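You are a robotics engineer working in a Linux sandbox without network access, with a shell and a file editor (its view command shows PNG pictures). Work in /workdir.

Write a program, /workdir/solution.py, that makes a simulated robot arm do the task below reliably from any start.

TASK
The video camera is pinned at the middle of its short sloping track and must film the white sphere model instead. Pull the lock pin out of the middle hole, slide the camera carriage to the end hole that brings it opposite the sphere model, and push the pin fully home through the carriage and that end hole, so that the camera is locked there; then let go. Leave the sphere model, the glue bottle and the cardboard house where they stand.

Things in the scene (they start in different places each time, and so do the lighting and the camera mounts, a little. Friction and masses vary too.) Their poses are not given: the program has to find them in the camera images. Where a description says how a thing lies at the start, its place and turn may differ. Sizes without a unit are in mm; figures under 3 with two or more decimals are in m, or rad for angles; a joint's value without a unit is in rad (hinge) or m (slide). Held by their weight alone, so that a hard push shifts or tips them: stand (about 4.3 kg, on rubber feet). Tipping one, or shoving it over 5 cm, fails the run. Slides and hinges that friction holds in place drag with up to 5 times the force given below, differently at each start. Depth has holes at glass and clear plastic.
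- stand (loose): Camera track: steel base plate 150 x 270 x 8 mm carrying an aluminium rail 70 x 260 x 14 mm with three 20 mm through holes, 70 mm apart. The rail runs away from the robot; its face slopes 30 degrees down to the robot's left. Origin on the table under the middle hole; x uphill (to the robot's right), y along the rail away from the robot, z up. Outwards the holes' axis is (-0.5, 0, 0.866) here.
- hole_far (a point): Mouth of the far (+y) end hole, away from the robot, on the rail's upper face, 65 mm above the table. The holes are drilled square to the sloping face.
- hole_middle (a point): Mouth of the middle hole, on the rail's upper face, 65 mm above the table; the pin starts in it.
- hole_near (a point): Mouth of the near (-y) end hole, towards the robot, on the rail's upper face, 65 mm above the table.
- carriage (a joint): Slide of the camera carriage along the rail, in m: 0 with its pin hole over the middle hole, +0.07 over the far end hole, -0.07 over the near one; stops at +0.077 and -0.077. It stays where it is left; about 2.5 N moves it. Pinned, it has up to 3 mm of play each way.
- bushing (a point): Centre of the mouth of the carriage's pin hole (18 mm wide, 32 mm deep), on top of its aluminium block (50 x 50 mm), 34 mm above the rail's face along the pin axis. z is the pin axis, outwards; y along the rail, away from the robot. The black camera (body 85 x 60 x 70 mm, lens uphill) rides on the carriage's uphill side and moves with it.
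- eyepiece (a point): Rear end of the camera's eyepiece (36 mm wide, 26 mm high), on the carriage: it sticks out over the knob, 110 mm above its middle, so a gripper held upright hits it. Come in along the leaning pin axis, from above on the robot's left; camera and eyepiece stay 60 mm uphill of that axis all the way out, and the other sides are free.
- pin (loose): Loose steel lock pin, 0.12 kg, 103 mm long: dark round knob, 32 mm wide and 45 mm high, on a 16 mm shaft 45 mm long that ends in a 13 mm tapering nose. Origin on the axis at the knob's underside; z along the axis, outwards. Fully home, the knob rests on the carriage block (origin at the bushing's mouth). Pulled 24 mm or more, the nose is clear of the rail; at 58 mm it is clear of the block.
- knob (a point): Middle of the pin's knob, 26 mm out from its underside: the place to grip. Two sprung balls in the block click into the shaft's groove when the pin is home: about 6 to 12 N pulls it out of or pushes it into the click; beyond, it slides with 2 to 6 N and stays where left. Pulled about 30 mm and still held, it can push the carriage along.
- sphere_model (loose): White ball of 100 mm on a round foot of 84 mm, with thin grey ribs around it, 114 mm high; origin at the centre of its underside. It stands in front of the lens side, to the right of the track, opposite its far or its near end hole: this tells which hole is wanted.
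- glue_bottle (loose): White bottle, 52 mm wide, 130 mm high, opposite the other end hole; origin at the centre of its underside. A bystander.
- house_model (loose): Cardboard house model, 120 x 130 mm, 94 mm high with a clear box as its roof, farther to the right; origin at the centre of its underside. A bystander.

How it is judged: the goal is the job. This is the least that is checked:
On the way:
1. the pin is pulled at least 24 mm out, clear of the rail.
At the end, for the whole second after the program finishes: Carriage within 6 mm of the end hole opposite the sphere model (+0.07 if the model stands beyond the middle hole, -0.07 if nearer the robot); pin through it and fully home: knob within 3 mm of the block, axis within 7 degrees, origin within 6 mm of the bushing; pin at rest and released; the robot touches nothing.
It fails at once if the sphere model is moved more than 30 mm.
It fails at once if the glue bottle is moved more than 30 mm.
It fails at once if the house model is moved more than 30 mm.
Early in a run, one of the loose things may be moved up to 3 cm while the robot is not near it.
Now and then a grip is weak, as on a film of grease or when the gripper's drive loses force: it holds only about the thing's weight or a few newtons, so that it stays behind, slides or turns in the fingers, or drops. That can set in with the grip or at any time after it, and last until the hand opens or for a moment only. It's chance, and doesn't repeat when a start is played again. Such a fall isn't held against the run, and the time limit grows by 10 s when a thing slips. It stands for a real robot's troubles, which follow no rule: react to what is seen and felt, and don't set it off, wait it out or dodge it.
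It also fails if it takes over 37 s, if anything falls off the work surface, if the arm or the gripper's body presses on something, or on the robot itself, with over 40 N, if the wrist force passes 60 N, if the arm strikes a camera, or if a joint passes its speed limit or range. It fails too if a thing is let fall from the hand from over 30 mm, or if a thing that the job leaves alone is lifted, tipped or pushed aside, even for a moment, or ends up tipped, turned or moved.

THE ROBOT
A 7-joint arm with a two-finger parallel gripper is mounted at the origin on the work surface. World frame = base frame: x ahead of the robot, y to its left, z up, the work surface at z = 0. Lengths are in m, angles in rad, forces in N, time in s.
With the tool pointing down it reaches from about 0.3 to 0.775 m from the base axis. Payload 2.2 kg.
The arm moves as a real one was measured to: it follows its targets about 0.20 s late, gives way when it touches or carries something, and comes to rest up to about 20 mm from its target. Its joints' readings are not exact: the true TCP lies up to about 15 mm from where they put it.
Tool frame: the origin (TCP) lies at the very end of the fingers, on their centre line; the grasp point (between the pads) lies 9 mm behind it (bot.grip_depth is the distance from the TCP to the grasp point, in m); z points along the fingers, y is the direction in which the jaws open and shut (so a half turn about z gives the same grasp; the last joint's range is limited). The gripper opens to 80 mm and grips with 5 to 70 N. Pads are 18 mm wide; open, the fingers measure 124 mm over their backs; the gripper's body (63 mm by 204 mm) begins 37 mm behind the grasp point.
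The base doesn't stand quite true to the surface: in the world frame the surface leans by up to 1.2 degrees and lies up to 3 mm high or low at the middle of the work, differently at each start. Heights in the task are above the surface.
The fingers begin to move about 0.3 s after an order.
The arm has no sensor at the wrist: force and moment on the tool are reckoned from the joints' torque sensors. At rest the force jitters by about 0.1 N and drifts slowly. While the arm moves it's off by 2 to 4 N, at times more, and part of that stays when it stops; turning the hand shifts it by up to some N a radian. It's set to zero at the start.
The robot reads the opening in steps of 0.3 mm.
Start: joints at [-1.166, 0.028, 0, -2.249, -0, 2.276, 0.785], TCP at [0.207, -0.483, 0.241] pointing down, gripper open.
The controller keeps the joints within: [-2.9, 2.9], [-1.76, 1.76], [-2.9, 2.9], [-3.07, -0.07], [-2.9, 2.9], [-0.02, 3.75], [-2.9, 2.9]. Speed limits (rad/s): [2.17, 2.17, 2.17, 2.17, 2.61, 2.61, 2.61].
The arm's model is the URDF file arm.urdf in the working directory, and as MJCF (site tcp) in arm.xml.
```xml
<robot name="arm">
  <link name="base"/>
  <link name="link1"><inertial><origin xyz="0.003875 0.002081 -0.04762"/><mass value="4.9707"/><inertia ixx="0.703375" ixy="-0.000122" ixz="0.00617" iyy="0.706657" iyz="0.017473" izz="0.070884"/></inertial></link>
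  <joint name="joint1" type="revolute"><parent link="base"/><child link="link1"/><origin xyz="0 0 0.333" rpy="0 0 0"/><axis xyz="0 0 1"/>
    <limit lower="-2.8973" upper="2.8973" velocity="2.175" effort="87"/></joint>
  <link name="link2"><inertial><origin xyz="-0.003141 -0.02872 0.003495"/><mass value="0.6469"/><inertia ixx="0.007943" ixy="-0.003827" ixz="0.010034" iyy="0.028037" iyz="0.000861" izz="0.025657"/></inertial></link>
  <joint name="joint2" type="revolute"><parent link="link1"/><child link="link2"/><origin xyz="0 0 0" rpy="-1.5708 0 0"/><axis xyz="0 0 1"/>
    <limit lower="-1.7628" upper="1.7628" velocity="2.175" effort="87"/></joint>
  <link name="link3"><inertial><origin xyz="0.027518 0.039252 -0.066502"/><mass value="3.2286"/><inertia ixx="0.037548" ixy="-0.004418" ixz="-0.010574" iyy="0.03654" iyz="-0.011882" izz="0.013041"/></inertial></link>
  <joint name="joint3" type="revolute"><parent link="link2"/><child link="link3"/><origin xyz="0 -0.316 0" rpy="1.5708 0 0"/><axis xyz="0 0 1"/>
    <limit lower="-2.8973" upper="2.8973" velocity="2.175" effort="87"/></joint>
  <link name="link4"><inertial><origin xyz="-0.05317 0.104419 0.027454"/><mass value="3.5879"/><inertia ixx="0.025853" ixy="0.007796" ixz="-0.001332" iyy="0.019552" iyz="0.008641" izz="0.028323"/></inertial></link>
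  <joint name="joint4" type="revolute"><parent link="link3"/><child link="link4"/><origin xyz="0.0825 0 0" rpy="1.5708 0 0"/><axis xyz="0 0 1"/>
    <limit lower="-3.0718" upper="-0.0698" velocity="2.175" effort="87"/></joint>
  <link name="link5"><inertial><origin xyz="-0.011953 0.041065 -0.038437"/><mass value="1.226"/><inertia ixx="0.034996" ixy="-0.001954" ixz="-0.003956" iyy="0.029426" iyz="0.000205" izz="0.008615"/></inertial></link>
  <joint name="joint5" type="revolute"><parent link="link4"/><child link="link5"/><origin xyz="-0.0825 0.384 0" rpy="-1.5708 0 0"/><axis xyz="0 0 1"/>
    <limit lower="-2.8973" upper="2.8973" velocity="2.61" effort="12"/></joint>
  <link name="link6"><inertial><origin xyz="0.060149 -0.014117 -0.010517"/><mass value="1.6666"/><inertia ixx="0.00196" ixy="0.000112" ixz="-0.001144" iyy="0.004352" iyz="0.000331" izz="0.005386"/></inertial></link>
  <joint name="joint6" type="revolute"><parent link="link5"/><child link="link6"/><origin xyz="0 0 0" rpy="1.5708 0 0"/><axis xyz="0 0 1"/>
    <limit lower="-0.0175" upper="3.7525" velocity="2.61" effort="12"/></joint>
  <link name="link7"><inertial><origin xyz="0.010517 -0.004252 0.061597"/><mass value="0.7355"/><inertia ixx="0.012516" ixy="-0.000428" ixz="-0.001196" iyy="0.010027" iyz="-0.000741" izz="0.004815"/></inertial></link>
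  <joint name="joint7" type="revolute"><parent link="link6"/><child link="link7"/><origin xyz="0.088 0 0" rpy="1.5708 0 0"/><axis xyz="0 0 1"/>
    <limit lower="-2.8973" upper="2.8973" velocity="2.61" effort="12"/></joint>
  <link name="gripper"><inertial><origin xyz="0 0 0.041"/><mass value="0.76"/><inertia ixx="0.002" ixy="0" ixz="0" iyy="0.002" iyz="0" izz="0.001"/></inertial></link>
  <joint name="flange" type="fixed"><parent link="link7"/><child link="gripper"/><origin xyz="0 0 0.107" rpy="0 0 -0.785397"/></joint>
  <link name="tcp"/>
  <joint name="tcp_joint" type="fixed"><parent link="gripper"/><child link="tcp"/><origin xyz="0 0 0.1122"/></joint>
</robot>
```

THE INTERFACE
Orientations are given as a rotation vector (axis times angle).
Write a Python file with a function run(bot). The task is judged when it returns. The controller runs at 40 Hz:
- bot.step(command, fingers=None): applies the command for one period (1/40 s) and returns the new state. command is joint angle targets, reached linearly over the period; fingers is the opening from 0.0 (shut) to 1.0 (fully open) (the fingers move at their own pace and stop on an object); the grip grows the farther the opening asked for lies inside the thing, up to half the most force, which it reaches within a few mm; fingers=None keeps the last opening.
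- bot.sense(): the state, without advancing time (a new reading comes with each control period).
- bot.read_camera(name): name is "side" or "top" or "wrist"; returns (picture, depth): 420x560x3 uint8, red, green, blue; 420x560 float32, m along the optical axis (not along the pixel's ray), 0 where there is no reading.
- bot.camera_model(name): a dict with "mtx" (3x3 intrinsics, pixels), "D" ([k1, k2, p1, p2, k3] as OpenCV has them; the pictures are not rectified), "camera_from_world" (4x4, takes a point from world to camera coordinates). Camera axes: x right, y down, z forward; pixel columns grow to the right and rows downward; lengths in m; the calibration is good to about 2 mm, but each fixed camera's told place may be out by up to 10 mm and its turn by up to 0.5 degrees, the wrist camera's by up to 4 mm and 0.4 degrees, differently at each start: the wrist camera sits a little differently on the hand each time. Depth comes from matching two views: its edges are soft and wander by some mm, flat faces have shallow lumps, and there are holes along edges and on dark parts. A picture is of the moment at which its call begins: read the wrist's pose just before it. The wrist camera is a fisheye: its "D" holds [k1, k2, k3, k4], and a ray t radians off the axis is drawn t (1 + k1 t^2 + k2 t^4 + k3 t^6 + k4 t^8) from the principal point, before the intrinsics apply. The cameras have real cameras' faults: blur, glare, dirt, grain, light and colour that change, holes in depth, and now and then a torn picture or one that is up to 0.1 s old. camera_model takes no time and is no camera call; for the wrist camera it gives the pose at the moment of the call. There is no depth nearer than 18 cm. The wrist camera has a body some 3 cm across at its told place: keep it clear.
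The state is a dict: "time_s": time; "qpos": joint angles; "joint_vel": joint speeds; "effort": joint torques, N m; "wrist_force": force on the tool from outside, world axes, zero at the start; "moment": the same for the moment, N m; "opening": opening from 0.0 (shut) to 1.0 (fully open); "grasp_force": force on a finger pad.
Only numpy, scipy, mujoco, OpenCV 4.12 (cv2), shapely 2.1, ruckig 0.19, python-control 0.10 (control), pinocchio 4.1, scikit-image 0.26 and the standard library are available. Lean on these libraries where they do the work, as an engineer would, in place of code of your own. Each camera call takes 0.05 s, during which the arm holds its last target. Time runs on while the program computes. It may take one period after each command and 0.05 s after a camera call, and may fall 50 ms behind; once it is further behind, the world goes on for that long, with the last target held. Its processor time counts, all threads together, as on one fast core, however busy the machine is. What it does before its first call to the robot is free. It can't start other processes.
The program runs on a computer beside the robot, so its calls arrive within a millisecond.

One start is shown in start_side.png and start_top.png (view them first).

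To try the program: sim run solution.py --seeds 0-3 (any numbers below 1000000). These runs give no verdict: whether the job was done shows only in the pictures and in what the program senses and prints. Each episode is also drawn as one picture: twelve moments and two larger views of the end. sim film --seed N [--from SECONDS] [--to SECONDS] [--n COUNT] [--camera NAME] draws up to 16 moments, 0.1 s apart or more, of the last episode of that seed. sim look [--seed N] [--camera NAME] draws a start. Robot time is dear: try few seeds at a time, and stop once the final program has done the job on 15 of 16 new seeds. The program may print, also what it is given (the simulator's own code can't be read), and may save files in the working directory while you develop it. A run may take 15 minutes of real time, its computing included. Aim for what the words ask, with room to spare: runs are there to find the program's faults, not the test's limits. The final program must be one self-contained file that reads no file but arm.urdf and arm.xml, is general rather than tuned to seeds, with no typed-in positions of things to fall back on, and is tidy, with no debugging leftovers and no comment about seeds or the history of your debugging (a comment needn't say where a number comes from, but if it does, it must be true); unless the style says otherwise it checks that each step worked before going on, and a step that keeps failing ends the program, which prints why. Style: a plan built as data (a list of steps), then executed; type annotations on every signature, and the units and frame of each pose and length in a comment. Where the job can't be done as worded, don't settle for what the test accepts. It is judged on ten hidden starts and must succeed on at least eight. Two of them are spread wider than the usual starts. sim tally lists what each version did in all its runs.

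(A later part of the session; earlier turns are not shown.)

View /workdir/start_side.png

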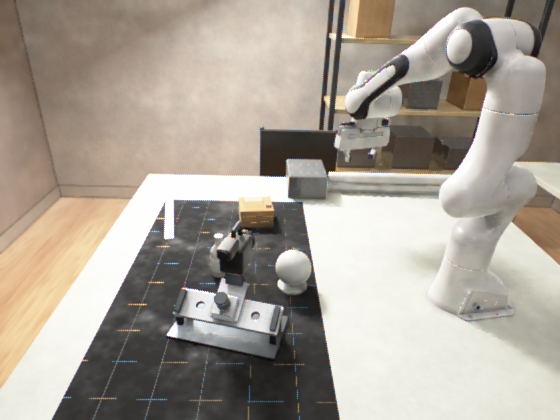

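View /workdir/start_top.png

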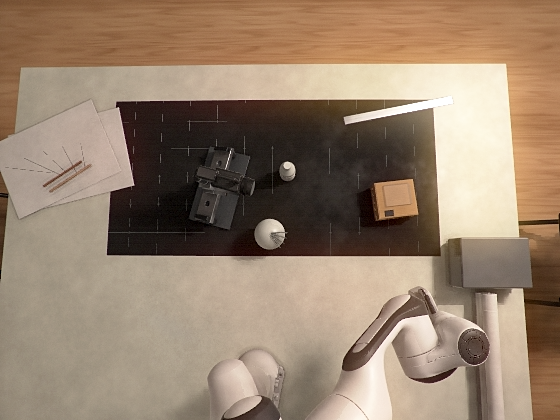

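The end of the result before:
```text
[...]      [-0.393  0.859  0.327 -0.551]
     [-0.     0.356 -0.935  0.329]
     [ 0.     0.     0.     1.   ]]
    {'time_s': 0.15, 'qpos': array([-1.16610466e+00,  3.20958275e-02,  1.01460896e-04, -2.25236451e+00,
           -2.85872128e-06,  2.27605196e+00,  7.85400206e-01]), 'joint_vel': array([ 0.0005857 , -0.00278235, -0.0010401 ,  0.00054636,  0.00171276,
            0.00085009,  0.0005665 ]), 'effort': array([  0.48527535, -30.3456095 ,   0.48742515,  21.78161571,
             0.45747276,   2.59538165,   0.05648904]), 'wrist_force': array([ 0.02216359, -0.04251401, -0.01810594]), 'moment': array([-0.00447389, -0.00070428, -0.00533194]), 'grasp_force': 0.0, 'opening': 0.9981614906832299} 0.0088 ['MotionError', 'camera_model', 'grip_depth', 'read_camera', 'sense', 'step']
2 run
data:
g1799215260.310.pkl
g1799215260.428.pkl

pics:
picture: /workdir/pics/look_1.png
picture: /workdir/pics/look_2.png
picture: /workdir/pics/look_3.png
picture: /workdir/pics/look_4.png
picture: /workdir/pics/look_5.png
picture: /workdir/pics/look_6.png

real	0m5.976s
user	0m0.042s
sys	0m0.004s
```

```bash
cd /workdir; cat > v.py <<'E'
import cv2,numpy as np,glob,pickle
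im=[cv2.imread(f"pics/look_{i}.png") for i in range(1,7)]; print(im[0].shape)
im=[cv2.resize(i,(560,420)) for i in im]
cv2.imwrite("a.png",np.vstack([np.hstack(im[:3]),np.hstack(im[3:])]))
rows=[]
for f in sorted(glob.glob("data/g*"))[:1]:
    d=pickle.load(open(f,"rb"))
    rows.append(np.hstack([d[n][1][...,::-1] for n in ("side","top","wrist")]))
    rows.append(np.hstack([cv2.applyColorMap((d[n][2]*700%256).astype(np.uint8),cv2.COLORMAP_TURBO)*(d[n][2]>0)[...,None].astype(np.uint8) for n in ("side","top","wrist")]))
cv2.imwrite("b.png",np.vstack(rows))
E
python3 v.py
```

View /workdir/a.png

View /workdir/b.png

```text
(420, 560, 3)
```

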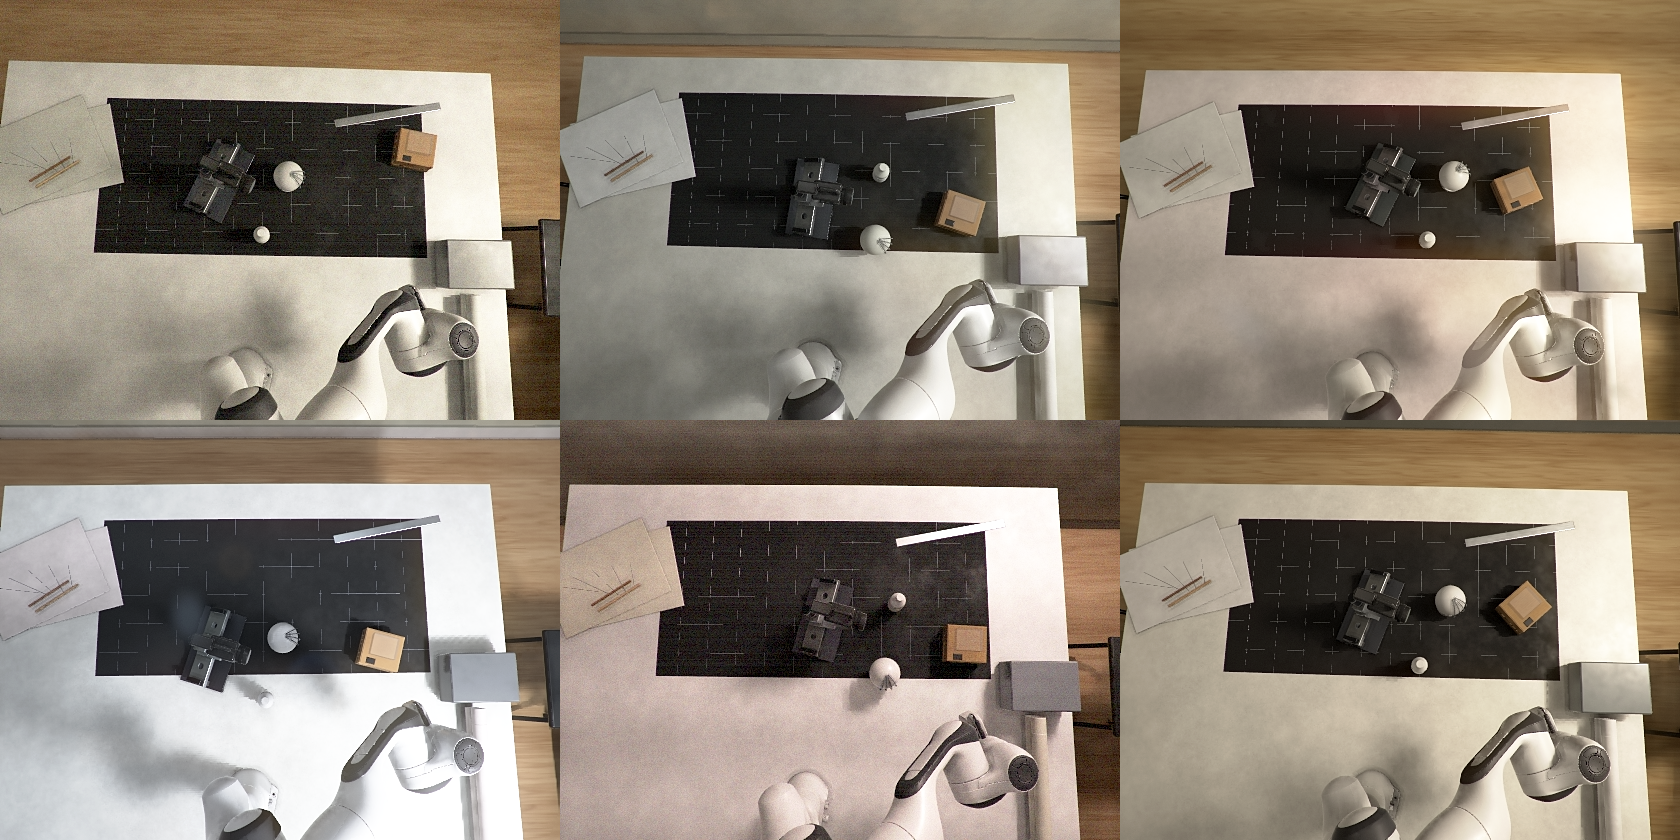

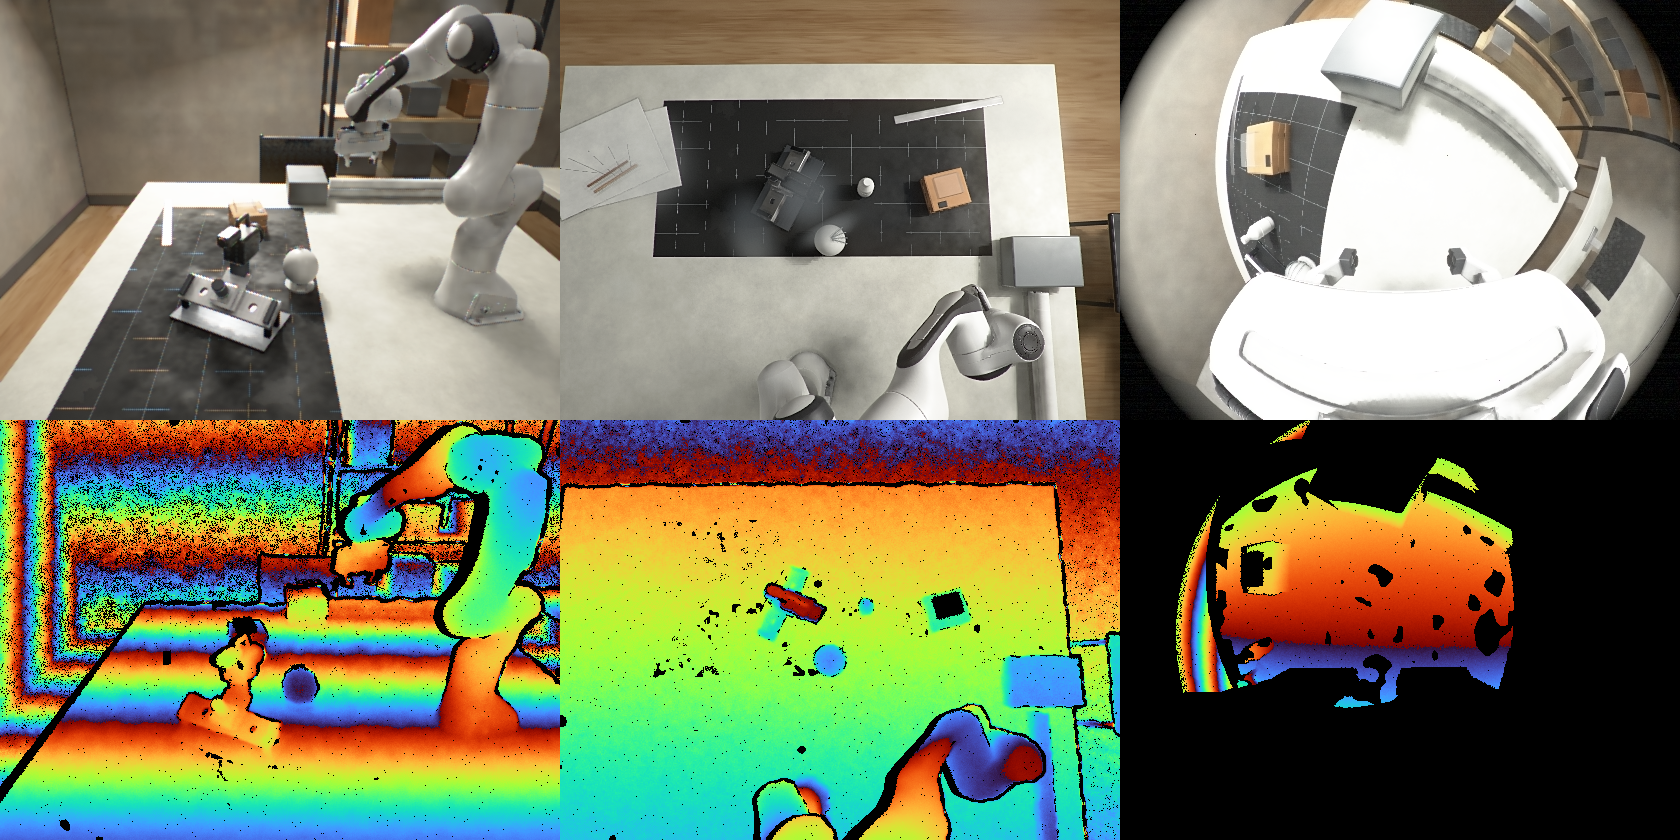

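```bash
cd /workdir; cat > pc.py <<'E'
import cv2,numpy as np,glob,pickle
import matplotlib; matplotlib.use("Agg"); import matplotlib.pyplot as plt
def cloud(m,depth,fish=False):
    v,u=np.nonzero(depth>0); px=np.c_[u,v].astype(float)[:,None]
    xy=(cv2.fisheye.undistortPoints if fish else cv2.undistortPoints)(px,np.array(m["mtx"]),np.array(m["D"]))[:,0]
    P=np.c_[xy,np.ones(len(xy))]*depth[v,u][:,None]; T=np.linalg.inv(m["camera_from_world"])
    return P@T[:3,:3].T+T[:3,3],v,u
if __name__=="__main__":
  fig,ax=plt.subplots(2,2,figsize=(18,14))
  for i,f in enumerate(sorted(glob.glob("data/g*"))):
    d=pickle.load(open(f,"rb"))
    for j,n in enumerate(("side","top")):
        P,v,u=cloud(d[n][0],d[n][2]); k=(P[:,0]>.25)&(P[:,0]<.85)&(abs(P[:,1])<.35)&(P[:,2]<.4)
        s=ax[i,j].scatter(-P[k,1],P[k,0],c=P[k,2],s=6,cmap="turbo",vmin=-.01,vmax=.27); ax[i,j].set_aspect(1)
  plt.colorbar(s);plt.tight_layout();plt.savefig("a.png",dpi=80)
E
python3 pc.py
```

View /workdir/a.png

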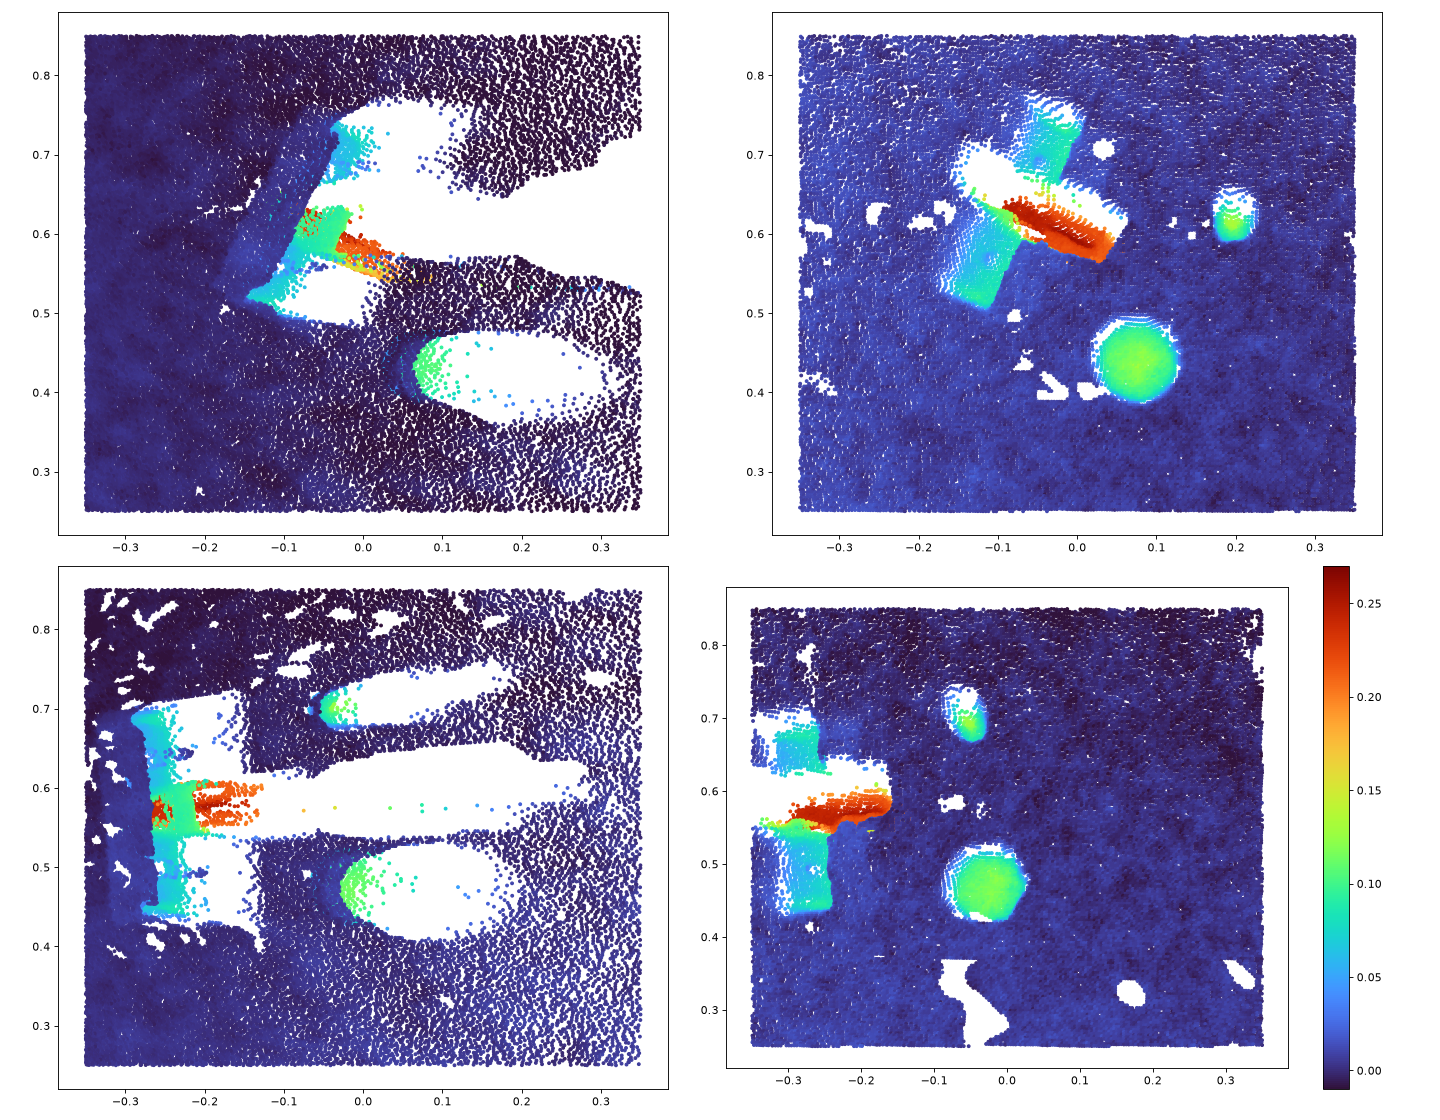

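```bash
cd /workdir; cat > ex.py <<'E'
import numpy as np, pickle, time, cv2, mujoco
from scipy import ndimage
from scipy.spatial.transform import Rotation as Ro
M=mujoco.MjModel.from_xml_path("arm.xml"); D=mujoco.MjData(M)
def fk(q):
    D.qpos[:]=q; mujoco.mj_kinematics(M,D); mujoco.mj_comPos(M,D); J=np.zeros((6,7)); mujoco.mj_jacSite(M,D,J[:3],J[3:],0)
    return D.site_xpos[0].copy(),D.site_xmat[0].reshape(3,3).copy(),J
def ik(p,R,q):
    q=q.copy()
    for i in range(60):
        a,B,J=fk(q); e=np.r_[p-a,Ro.from_matrix(R@B.T).as_rotvec()]
        if np.linalg.norm(e)<1e-5:break
        dq=J.T@np.linalg.solve(J@J.T+1e-4*np.eye(6),e); q+=dq*min(1,.3/abs(dq).max())
    return q
def cloud(m,depth):
    v,u=np.nonzero(depth>0); v=v[::2];u=u[::2]; px=np.c_[u,v].astype(float)[:,None]
    xy=cv2.undistortPoints(px,np.array(m["mtx"]),np.array(m["D"]))[:,0]
    P=np.c_[xy,np.ones(len(xy))]*depth[v,u][:,None]; T=np.linalg.inv(m["camera_from_world"])
    return P@T[:3,:3].T+T[:3,3]
def run(bot):
    d={"w":[],"log":[]}
    for n in ("side","top"): d[n]=(bot.camera_model(n),*bot.read_camera(n))
    P=cloud(d["top"][0],d["top"][2]); P=P[(P[:,0]>.3)&(P[:,0]<.85)&(P[:,1]>-.25)&(P[:,1]<.5)]
    c=np.median(P[P[:,2]>.2],0); Q=P[(np.hypot(*(P-c)[:,:2].T)<.17)&(P[:,2]>.045)&(P[:,2]<.1)&(P[:,1]>c[1]-.05)][:,:2]
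    (cx,cy),_,_=cv2.minAreaRect(Q.astype(np.float32)); y=np.linalg.svd(Q-Q.mean(0),full_matrices=False)[2][0]; y=np.r_[y*np.sign(y[0]),0]
    x=np.cross(y,[0,0,1]); o=np.r_[Q.mean(0),0]; o+=y*((c-o)@y); a=-.5*x+[0,0,.866]; knob=o+[0,0,.065]+a*.06
    print(o,y); d["o"]=o; d["y"]=y
    dn=-(.866*x+[0,0,.5]); R=Ro.from_matrix(np.c_[dn,np.cross(-a,dn),-a]).as_matrix()
    q=bot.sense()["qpos"]
    def go(q1,T,w,f=1.):
        nonlocal q
        n=int(T*40)
        for i in range(1,n+int(w*40)+1):
            s=min(1,i/n); s=s**3*(10-15*s+6*s*s); c=q+(q1-q)*s; d["log"].append((c,bot.step(c,f)))
        q=q1
    seed=np.array([.3,.2,0,-2,0,2.2,-.5])
    for k,h in enumerate((.20,.15,.11,.07)):
        q1=ik(knob+a*h,R,seed if k==0 else q); go(q1,3 if k==0 else .8,.8)
        s=bot.sense(); p,B,_=fk(s["qpos"]); print(h,q1.round(2),(s["qpos"]-q1).round(4),(p-knob-a*h).round(4),s["wrist_force"].round(1))
        for _ in range(2): d["w"].append((bot.camera_model("wrist"),*bot.read_camera("wrist"),s))
    go(q,.1,1,.4); d["w"].append((bot.camera_model("wrist"),*bot.read_camera("wrist"),bot.sense()))
    go(q,.1,1,.0); d["w"].append((bot.camera_model("wrist"),*bot.read_camera("wrist"),bot.sense()))
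    pickle.dump(d,open(f"data/e{time.time():.3f}.pkl","wb"))
E
sim run ex.py --seeds 1-3
cat > v.py <<'E'
import cv2,numpy as np,glob,pickle
rows=[]
for f in sorted(glob.glob("data/e*"))[:2]:
    d=pickle.load(open(f,"rb")); W=[d["w"][i] for i in (0,2,4,8)]
    rows.append(np.hstack([w[1][20:320,80:480,::-1] for w in W]))
    rows.append(np.hstack([(cv2.applyColorMap((w[2]*1500%256).astype(np.uint8),cv2.COLORMAP_TURBO)*(w[2]>0)[...,None].astype(np.uint8))[20:320,80:480] for w in W]))
cv2.imwrite("b.png",np.vstack(rows))
E
python3 v.py
```

View /workdir/b.png

```text
seed 1: ran (12.7 s)
  peaks (forces smoothed over 0.04 s; joint_speed as a share of its limit): {'wrist_N': 1.45, 'joint_speed': 0.54}
  printed:
    [0.55693992 0.27154488 0.        ] [0.99659513 0.08245093 0.        ]
    0.2 [ 0.71  0.7   0.09 -1.12 -0.45  1.47 -0.05] [-0.0024 -0.0176 -0.0017 -0.0453  0.0173  0.0329  0.0225] [-0.0041  0.0001 -0.0077] [-2.6  5.6 -1.2]
    0.15 [ 0.67  0.65  0.09 -1.31 -0.46  1.61 -0.02] [-0.0013  0.0308  0.0006  0.0319  0.0161 -0.0159 -0.0043] [ 0.0004  0.0024 -0.009 ] [-1.9  5.7 -0.2]
    0.11 [ 0.64  0.63  0.08 -1.42 -0.47  1.71 -0.01] [-0.0022  0.0307  0.0029  0.0316  0.0161 -0.0165 -0.0137] [ 0.0001  0.0028 -0.0089] [-1.2  6.2 -1.4]
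    0.07 [ 0.62  0.63  0.07 -1.51 -0.48  1.8   0.01] [-0.0022  0.0299  0.0027  0.0292  0.0171 -0.0153 -0.0143] [-0.0002  0.0025 -0.0092] [-1.9  5.7  0.1]
seed 2: ran (12.7 s)
  peaks (forces smoothed over 0.04 s; joint_speed as a share of its limit): {'wrist_N': 4.58, 'joint_speed': 0.55}
  printed:
    [0.64659739 0.10944393 0.        ] [ 0.90626685 -0.42270604  0.        ]
    0.2 [ 0.48  1.23 -0.42 -0.21  0.02  1.06 -0.09] [ 0.0093 -0.021   0.0197 -0.0551 -0.0152  0.0273  0.0218] [-0.0357 -0.013  -0.018 ] [-0.1 -0.4 -0.4]
    0.15 [ 0.49  1.24 -0.45 -0.3   0.03  1.15 -0.09] [-0.0022  0.0075  0.0211  0.0028 -0.0192 -0.0088  0.0192] [-0.0131 -0.0032 -0.0086] [0.1 1.1 0.7]
    0.11 [ 0.42  1.38 -0.44 -0.11  0.04  1.11 -0.09] [ 0.0121 -0.0202  0.0161 -0.0553 -0.0182  0.0265  0.0141] [ 0.0023  0.0013 -0.0051] [-1.1  0.5 -0.5]
    0.07 [ 0.35  1.54 -0.44  0.12  0.05  1.06 -0.08] [ 0.0072 -0.0105  0.0115 -0.2255 -0.0154  0.0283  0.0098] [-0.0102 -0.0356 -0.0674] [-0.6 -0.1 -1.6]
seed 3: ran (12.7 s)
  peaks (forces smoothed over 0.04 s; joint_speed as a share of its limit): {'wrist_N': 3.4, 'joint_speed': 0.46}
  printed:
    [0.5518898  0.02038402 0.        ] [ 0.98981334 -0.14237116  0.        ]
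    0.2 [ 0.45  0.32 -0.05 -1.72 -0.43  1.73 -0.1 ] [-0.0165 -0.0124  0.0147 -0.0352  0.0138  0.0322  0.0201] [-0.0049  0.001  -0.0084] [-1.3 -1.9 -1.4]
    0.15 [ 0.42  0.32 -0.06 -1.83 -0.45  1.85 -0.09] [-0.0008  0.013   0.0033  0.008   0.0169 -0.0127  0.006 ] [-0.0028  0.0026 -0.0056] [-1.9 -0.2 -0.4]
    0.11 [ 0.4   0.34 -0.08 -1.9  -0.47  1.95 -0.08] [-0.0009  0.01    0.003   0.0066  0.0184 -0.0128 -0.0059] [-0.0031  0.0022 -0.0044] [-1.3 -0.1  1. ]
    0.07 [ 0.38  0.37 -0.09 -1.96 -0.49  2.04 -0.07] [-0.001   0.0095  0.003   0.0066  0.0199 -0.0129 -0.0156] [-0.0031  0.002  -0.0041] [-1.2 -1.2 -0.7]
seed 1 drawn, picture: /workdir/pics/film_5_1.png
seed 2 drawn, picture: /workdir/pics/film_5_2.png
seed 3 drawn, picture: /workdir/pics/film_5_3.png
3 run
```

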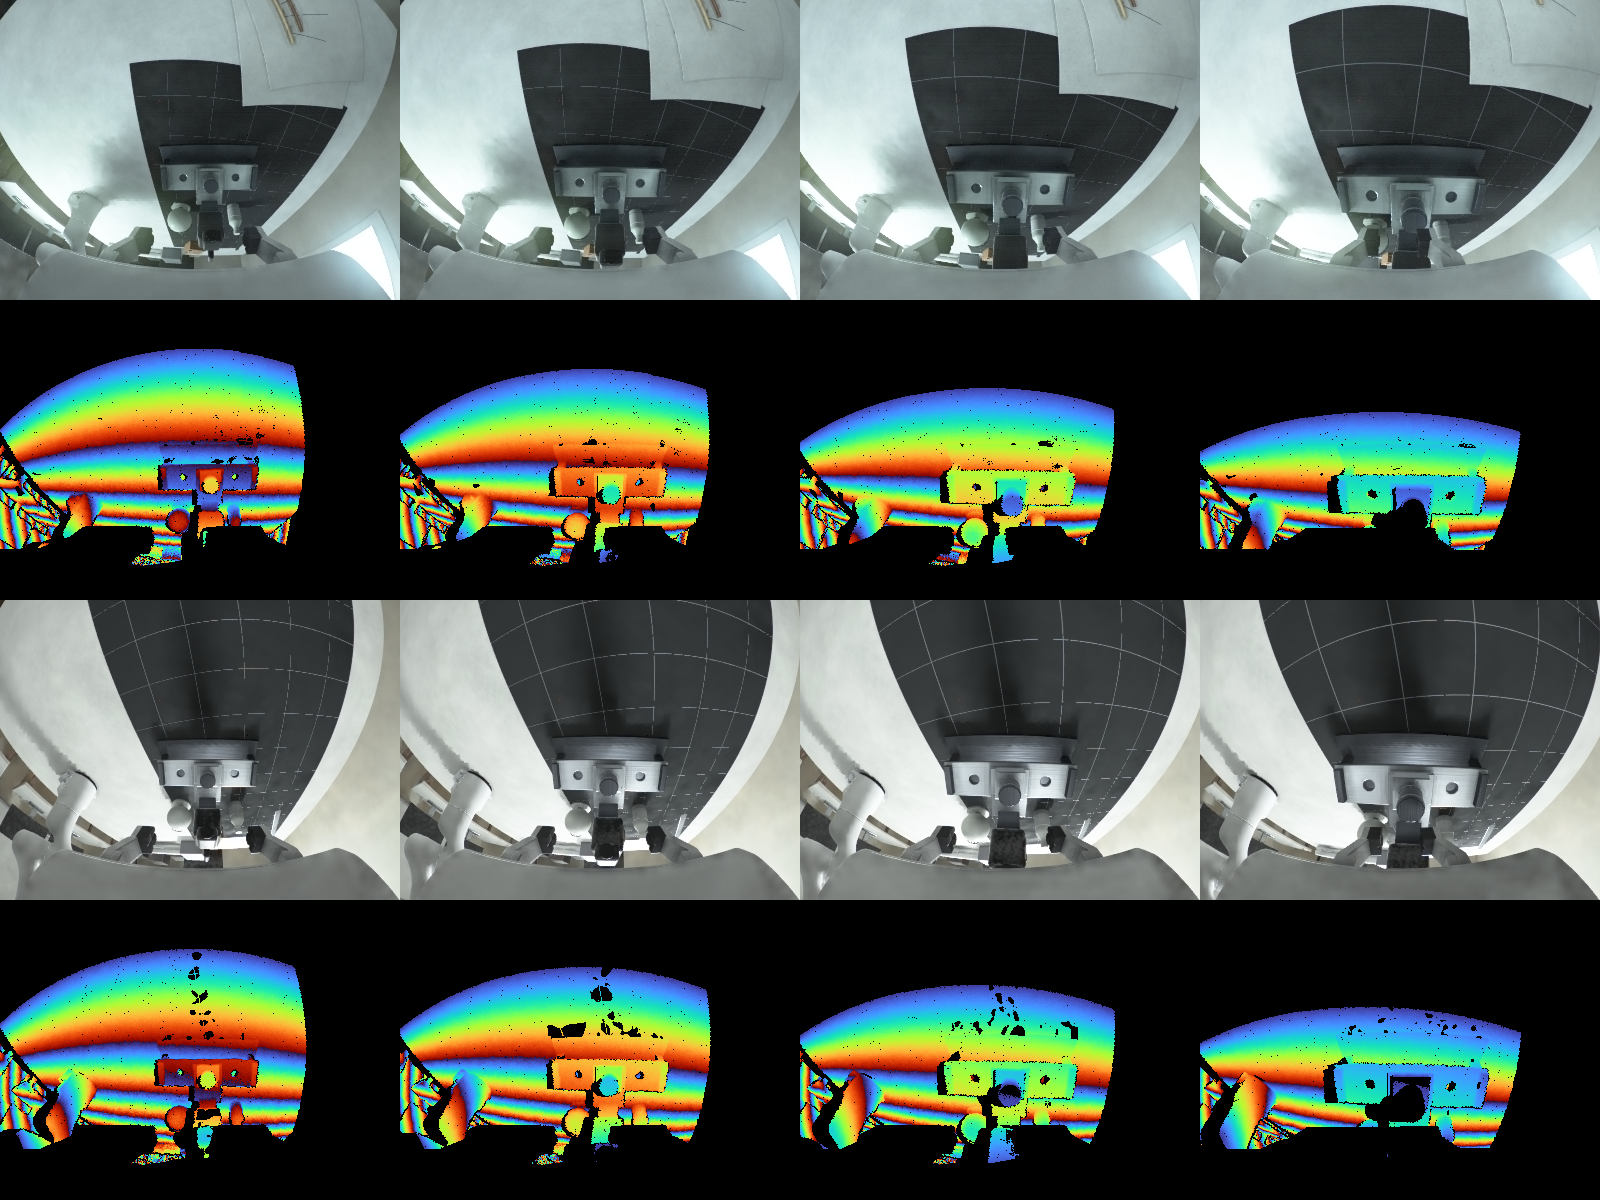

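```bash
cd /workdir; cat > v2.py <<'E'
from pc import *
fig,ax=plt.subplots(3,3,figsize=(21,18))
for i,f in enumerate(sorted(glob.glob("data/e*"))):
    d=pickle.load(open(f,"rb")); o,y=d["o"],d["y"]; print(f,o); x=np.cross(y,[0,0,1]); S=np.c_[x,y,[0,0,1]]
    A=np.array([[.866,0,-.5],[0,1,0],[.5,0,.866]])
    w=d["w"][2]; P=(cloud(w[0],w[2],True)[0]-o)@S; P=P[(abs(P[:,0])<.16)&(abs(P[:,1])<.17)]; Q=(P-[0,0,.065])@A
    k=P[:,2]>.025
    ax[i,0].scatter(Q[k,1],Q[k,0],c=Q[k,2],s=14,cmap="turbo",vmin=-.02,vmax=.1)
    k&=abs(Q[:,0])<.05;ax[i,1].scatter(Q[k,1],Q[k,2],s=3)
    ax[i,2].scatter(P[:,0],P[:,2],s=2)
    for n in ("side","top"):
        P=(cloud(d[n][0],d[n][2])[0]-o)@S;P=P[(abs(P[:,0])<.16)&(abs(P[:,1])<.1)]; ax[i,2].scatter(P[:,0],P[:,2],s=1)
    for a in ax[i]: a.set_aspect(1); a.grid()
plt.tight_layout();plt.savefig("a.png",dpi=85)
E
python3 v2.py; for s in $(seq 8 47); do sim look --seed $s --camera top; done | awk '{print $2}' > looks.txt
python3 - <<'E'
import cv2,numpy as np
im=[cv2.putText(cv2.convertScaleAbs(cv2.imread(f.strip())[80:300,110:330],alpha=1.6),str(8+i),(5,20),0,.7,(0,0,255),2) for i,f in enumerate(open("/workdir/looks.txt"))]
cv2.imwrite("/workdir/b.png",np.vstack([np.hstack(im[i:i+8]) for i in range(0,40,8)]))
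E
```

View /workdir/a.png

View /workdir/b.png

```text
data/e1799215840.415.pkl [0.55693992 0.27154488 0.        ]
data/e1799215840.892.pkl [0.5518898  0.02038402 0.        ]
data/e1799215843.609.pkl [0.64659739 0.10944393 0.        ]
```

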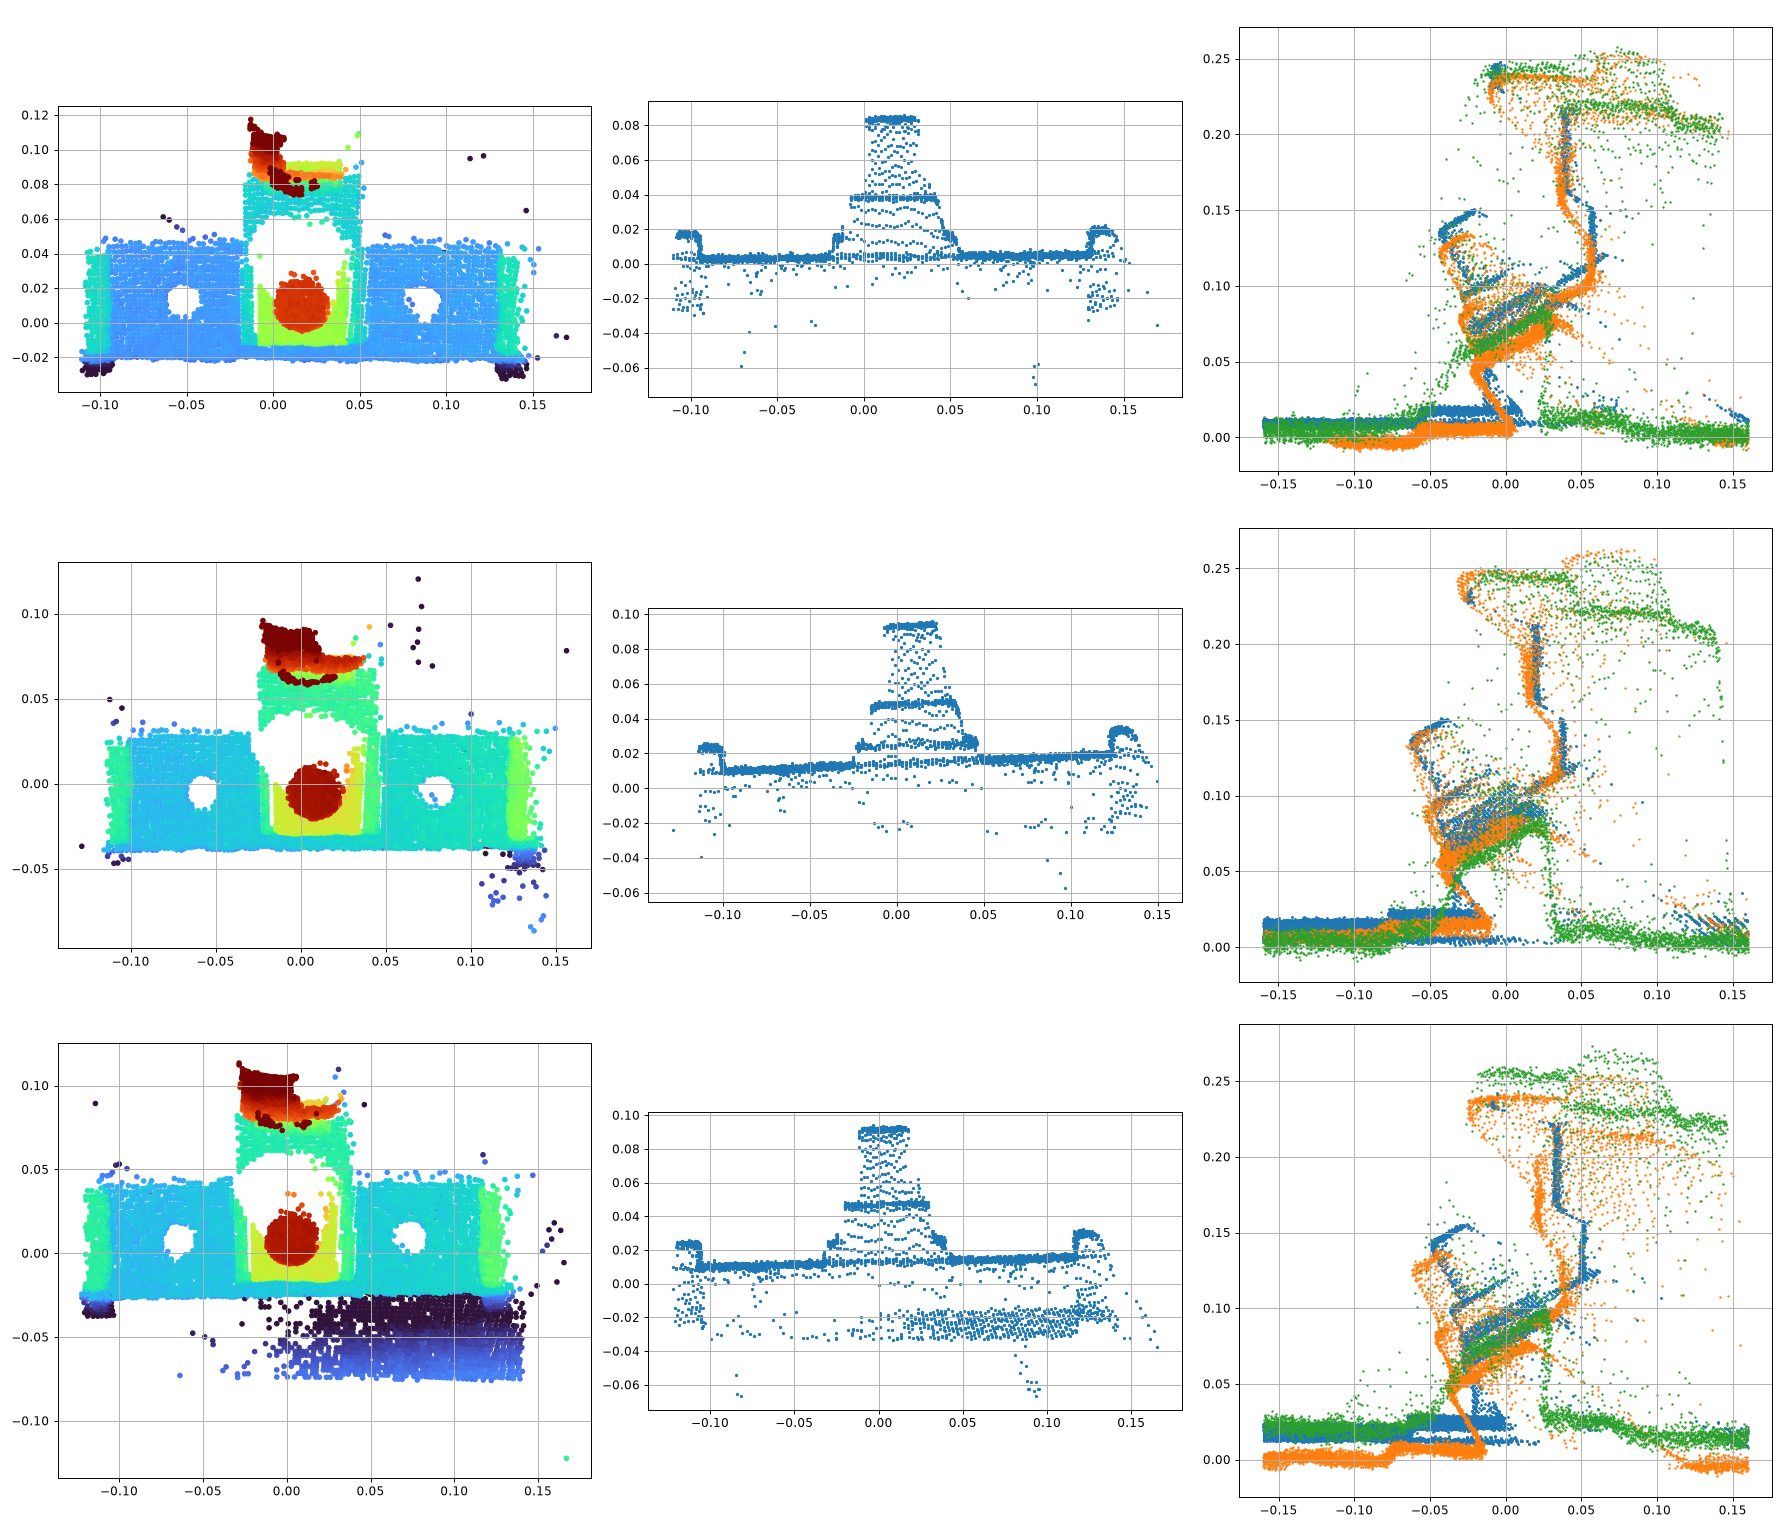

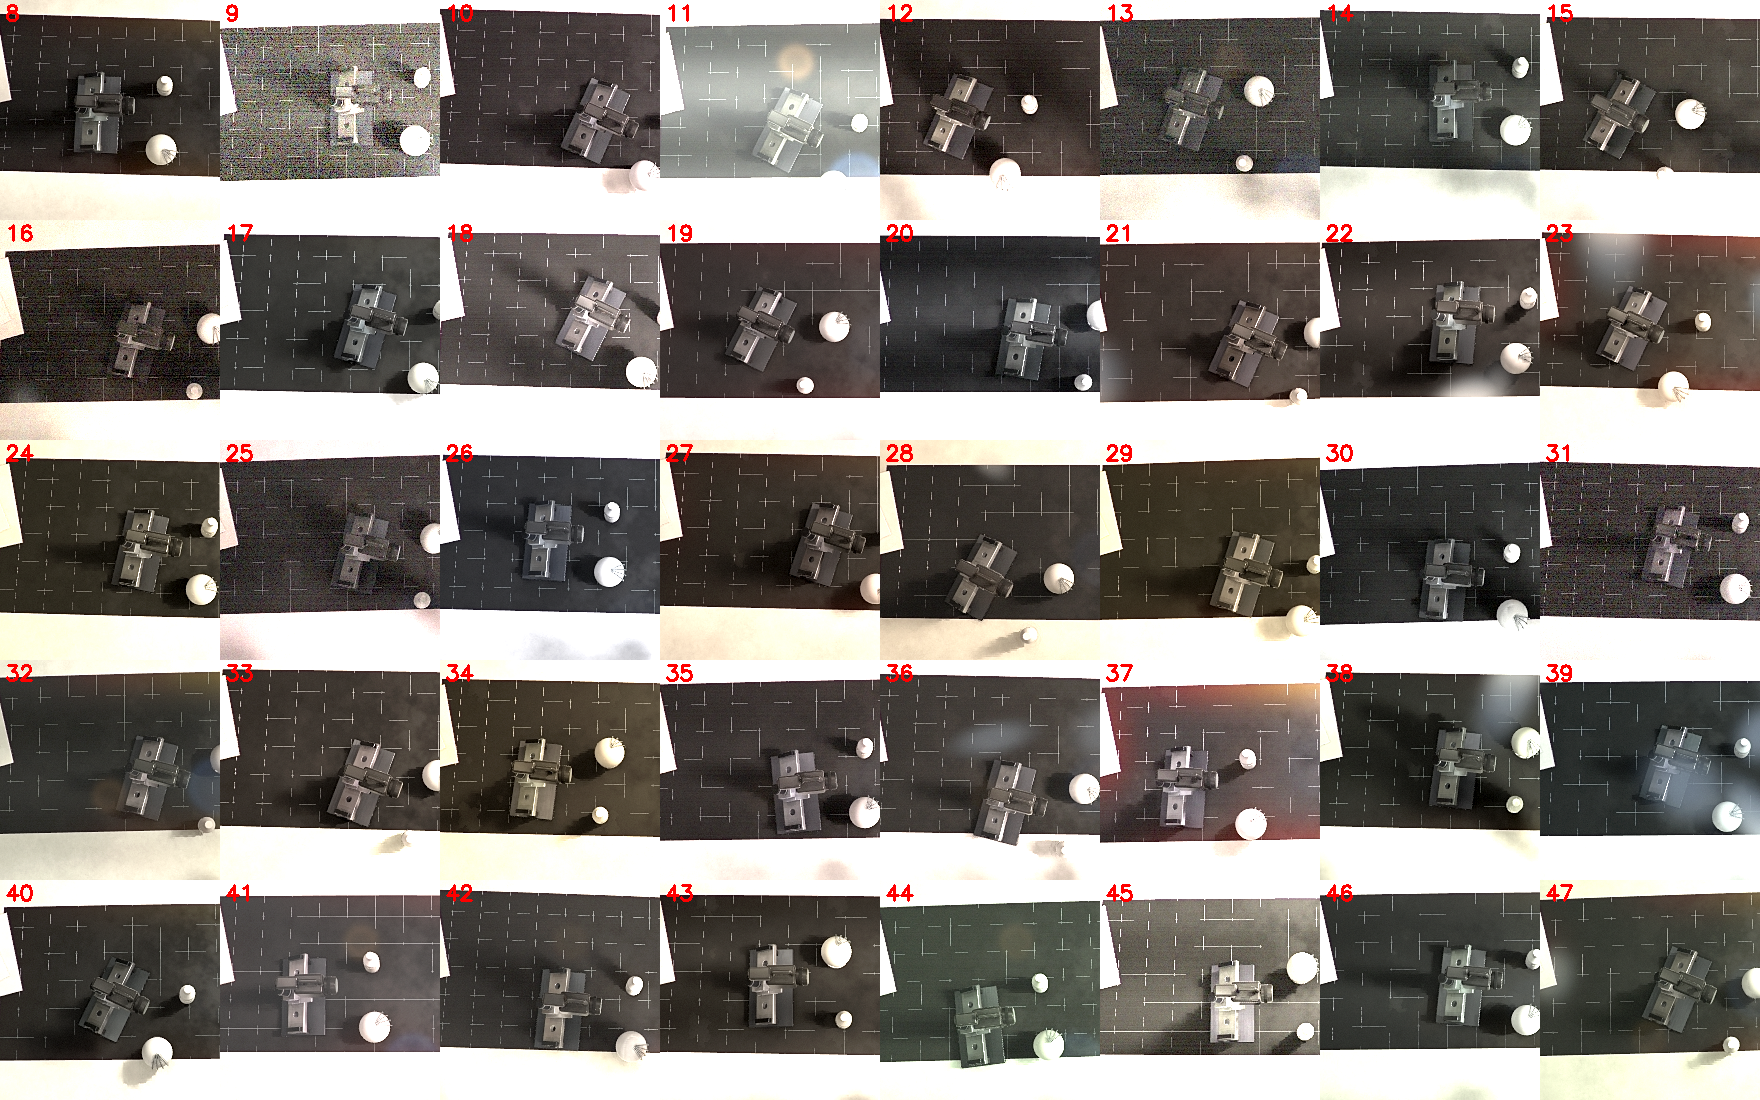

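```bash
cd /workdir; cat > v3.py <<'E'
from pc import *
import ex
d=pickle.load(open(sorted(glob.glob("data/e*"))[1],"rb"))
C=np.array([c for c,s in d["log"]]);g=lambda k:np.array([s[k] for c,s in d["log"]]);Q=g("qpos");t=g("time_s");V=g("joint_vel")
fig,ax=plt.subplots(4,2,figsize=(20,14))
ax[0,0].plot(t,C-Q);ax[0,0].legend(range(1,8));ax[0,1].plot(t[150:],(C-Q)[150:])
ax[1,0].plot(t,np.gradient(C,axis=0)[:,[0,3,6]]*40,'--');ax[1,0].plot(t,V[:,[0,3,6]]);ax[1,0].set_xlim(0,4)
ax[1,1].plot(t,np.gradient(C,axis=0)[:,[1,3,5]]*40,'--');ax[1,1].plot(t,V[:,[1,3,5]]);ax[1,1].set_xlim(4,9);ax[1,1].set_ylim(-.3,.3)
ax[2,0].plot(t,g("wrist_force"));ax[2,1].plot(t,g("moment"));ax[3,0].plot(t,g("opening"));ax[3,1].plot(t,g("grasp_force"))
for a in ax.flat:a.grid()
plt.tight_layout();plt.savefig("a.png",dpi=80)
for w in d["w"][::2]:
    p,R,_=ex.fk(w[3]["qpos"]);T=np.linalg.inv(w[0]["camera_from_world"]);print((R.T@(T[:3,3]-p)).round(4),(R.T@T[:3,:3]).round(3).ravel())
E
python3 v3.py
```

View /workdir/a.png

```text
[ 0.0753  0.0009 -0.092 ] [-0.001 -0.938 -0.348  1.    -0.    -0.     0.    -0.348  0.938]
[ 0.0753  0.0009 -0.092 ] [-0.001 -0.938 -0.348  1.    -0.    -0.     0.    -0.348  0.938]
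[ 0.0753  0.0009 -0.092 ] [-0.001 -0.938 -0.348  1.    -0.    -0.     0.    -0.348  0.938]
[ 0.0753  0.0009 -0.092 ] [-0.001 -0.938 -0.348  1.    -0.    -0.     0.    -0.348  0.938]
[ 0.0753  0.0009 -0.092 ] [-0.001 -0.938 -0.348  1.    -0.    -0.     0.    -0.348  0.938]
```

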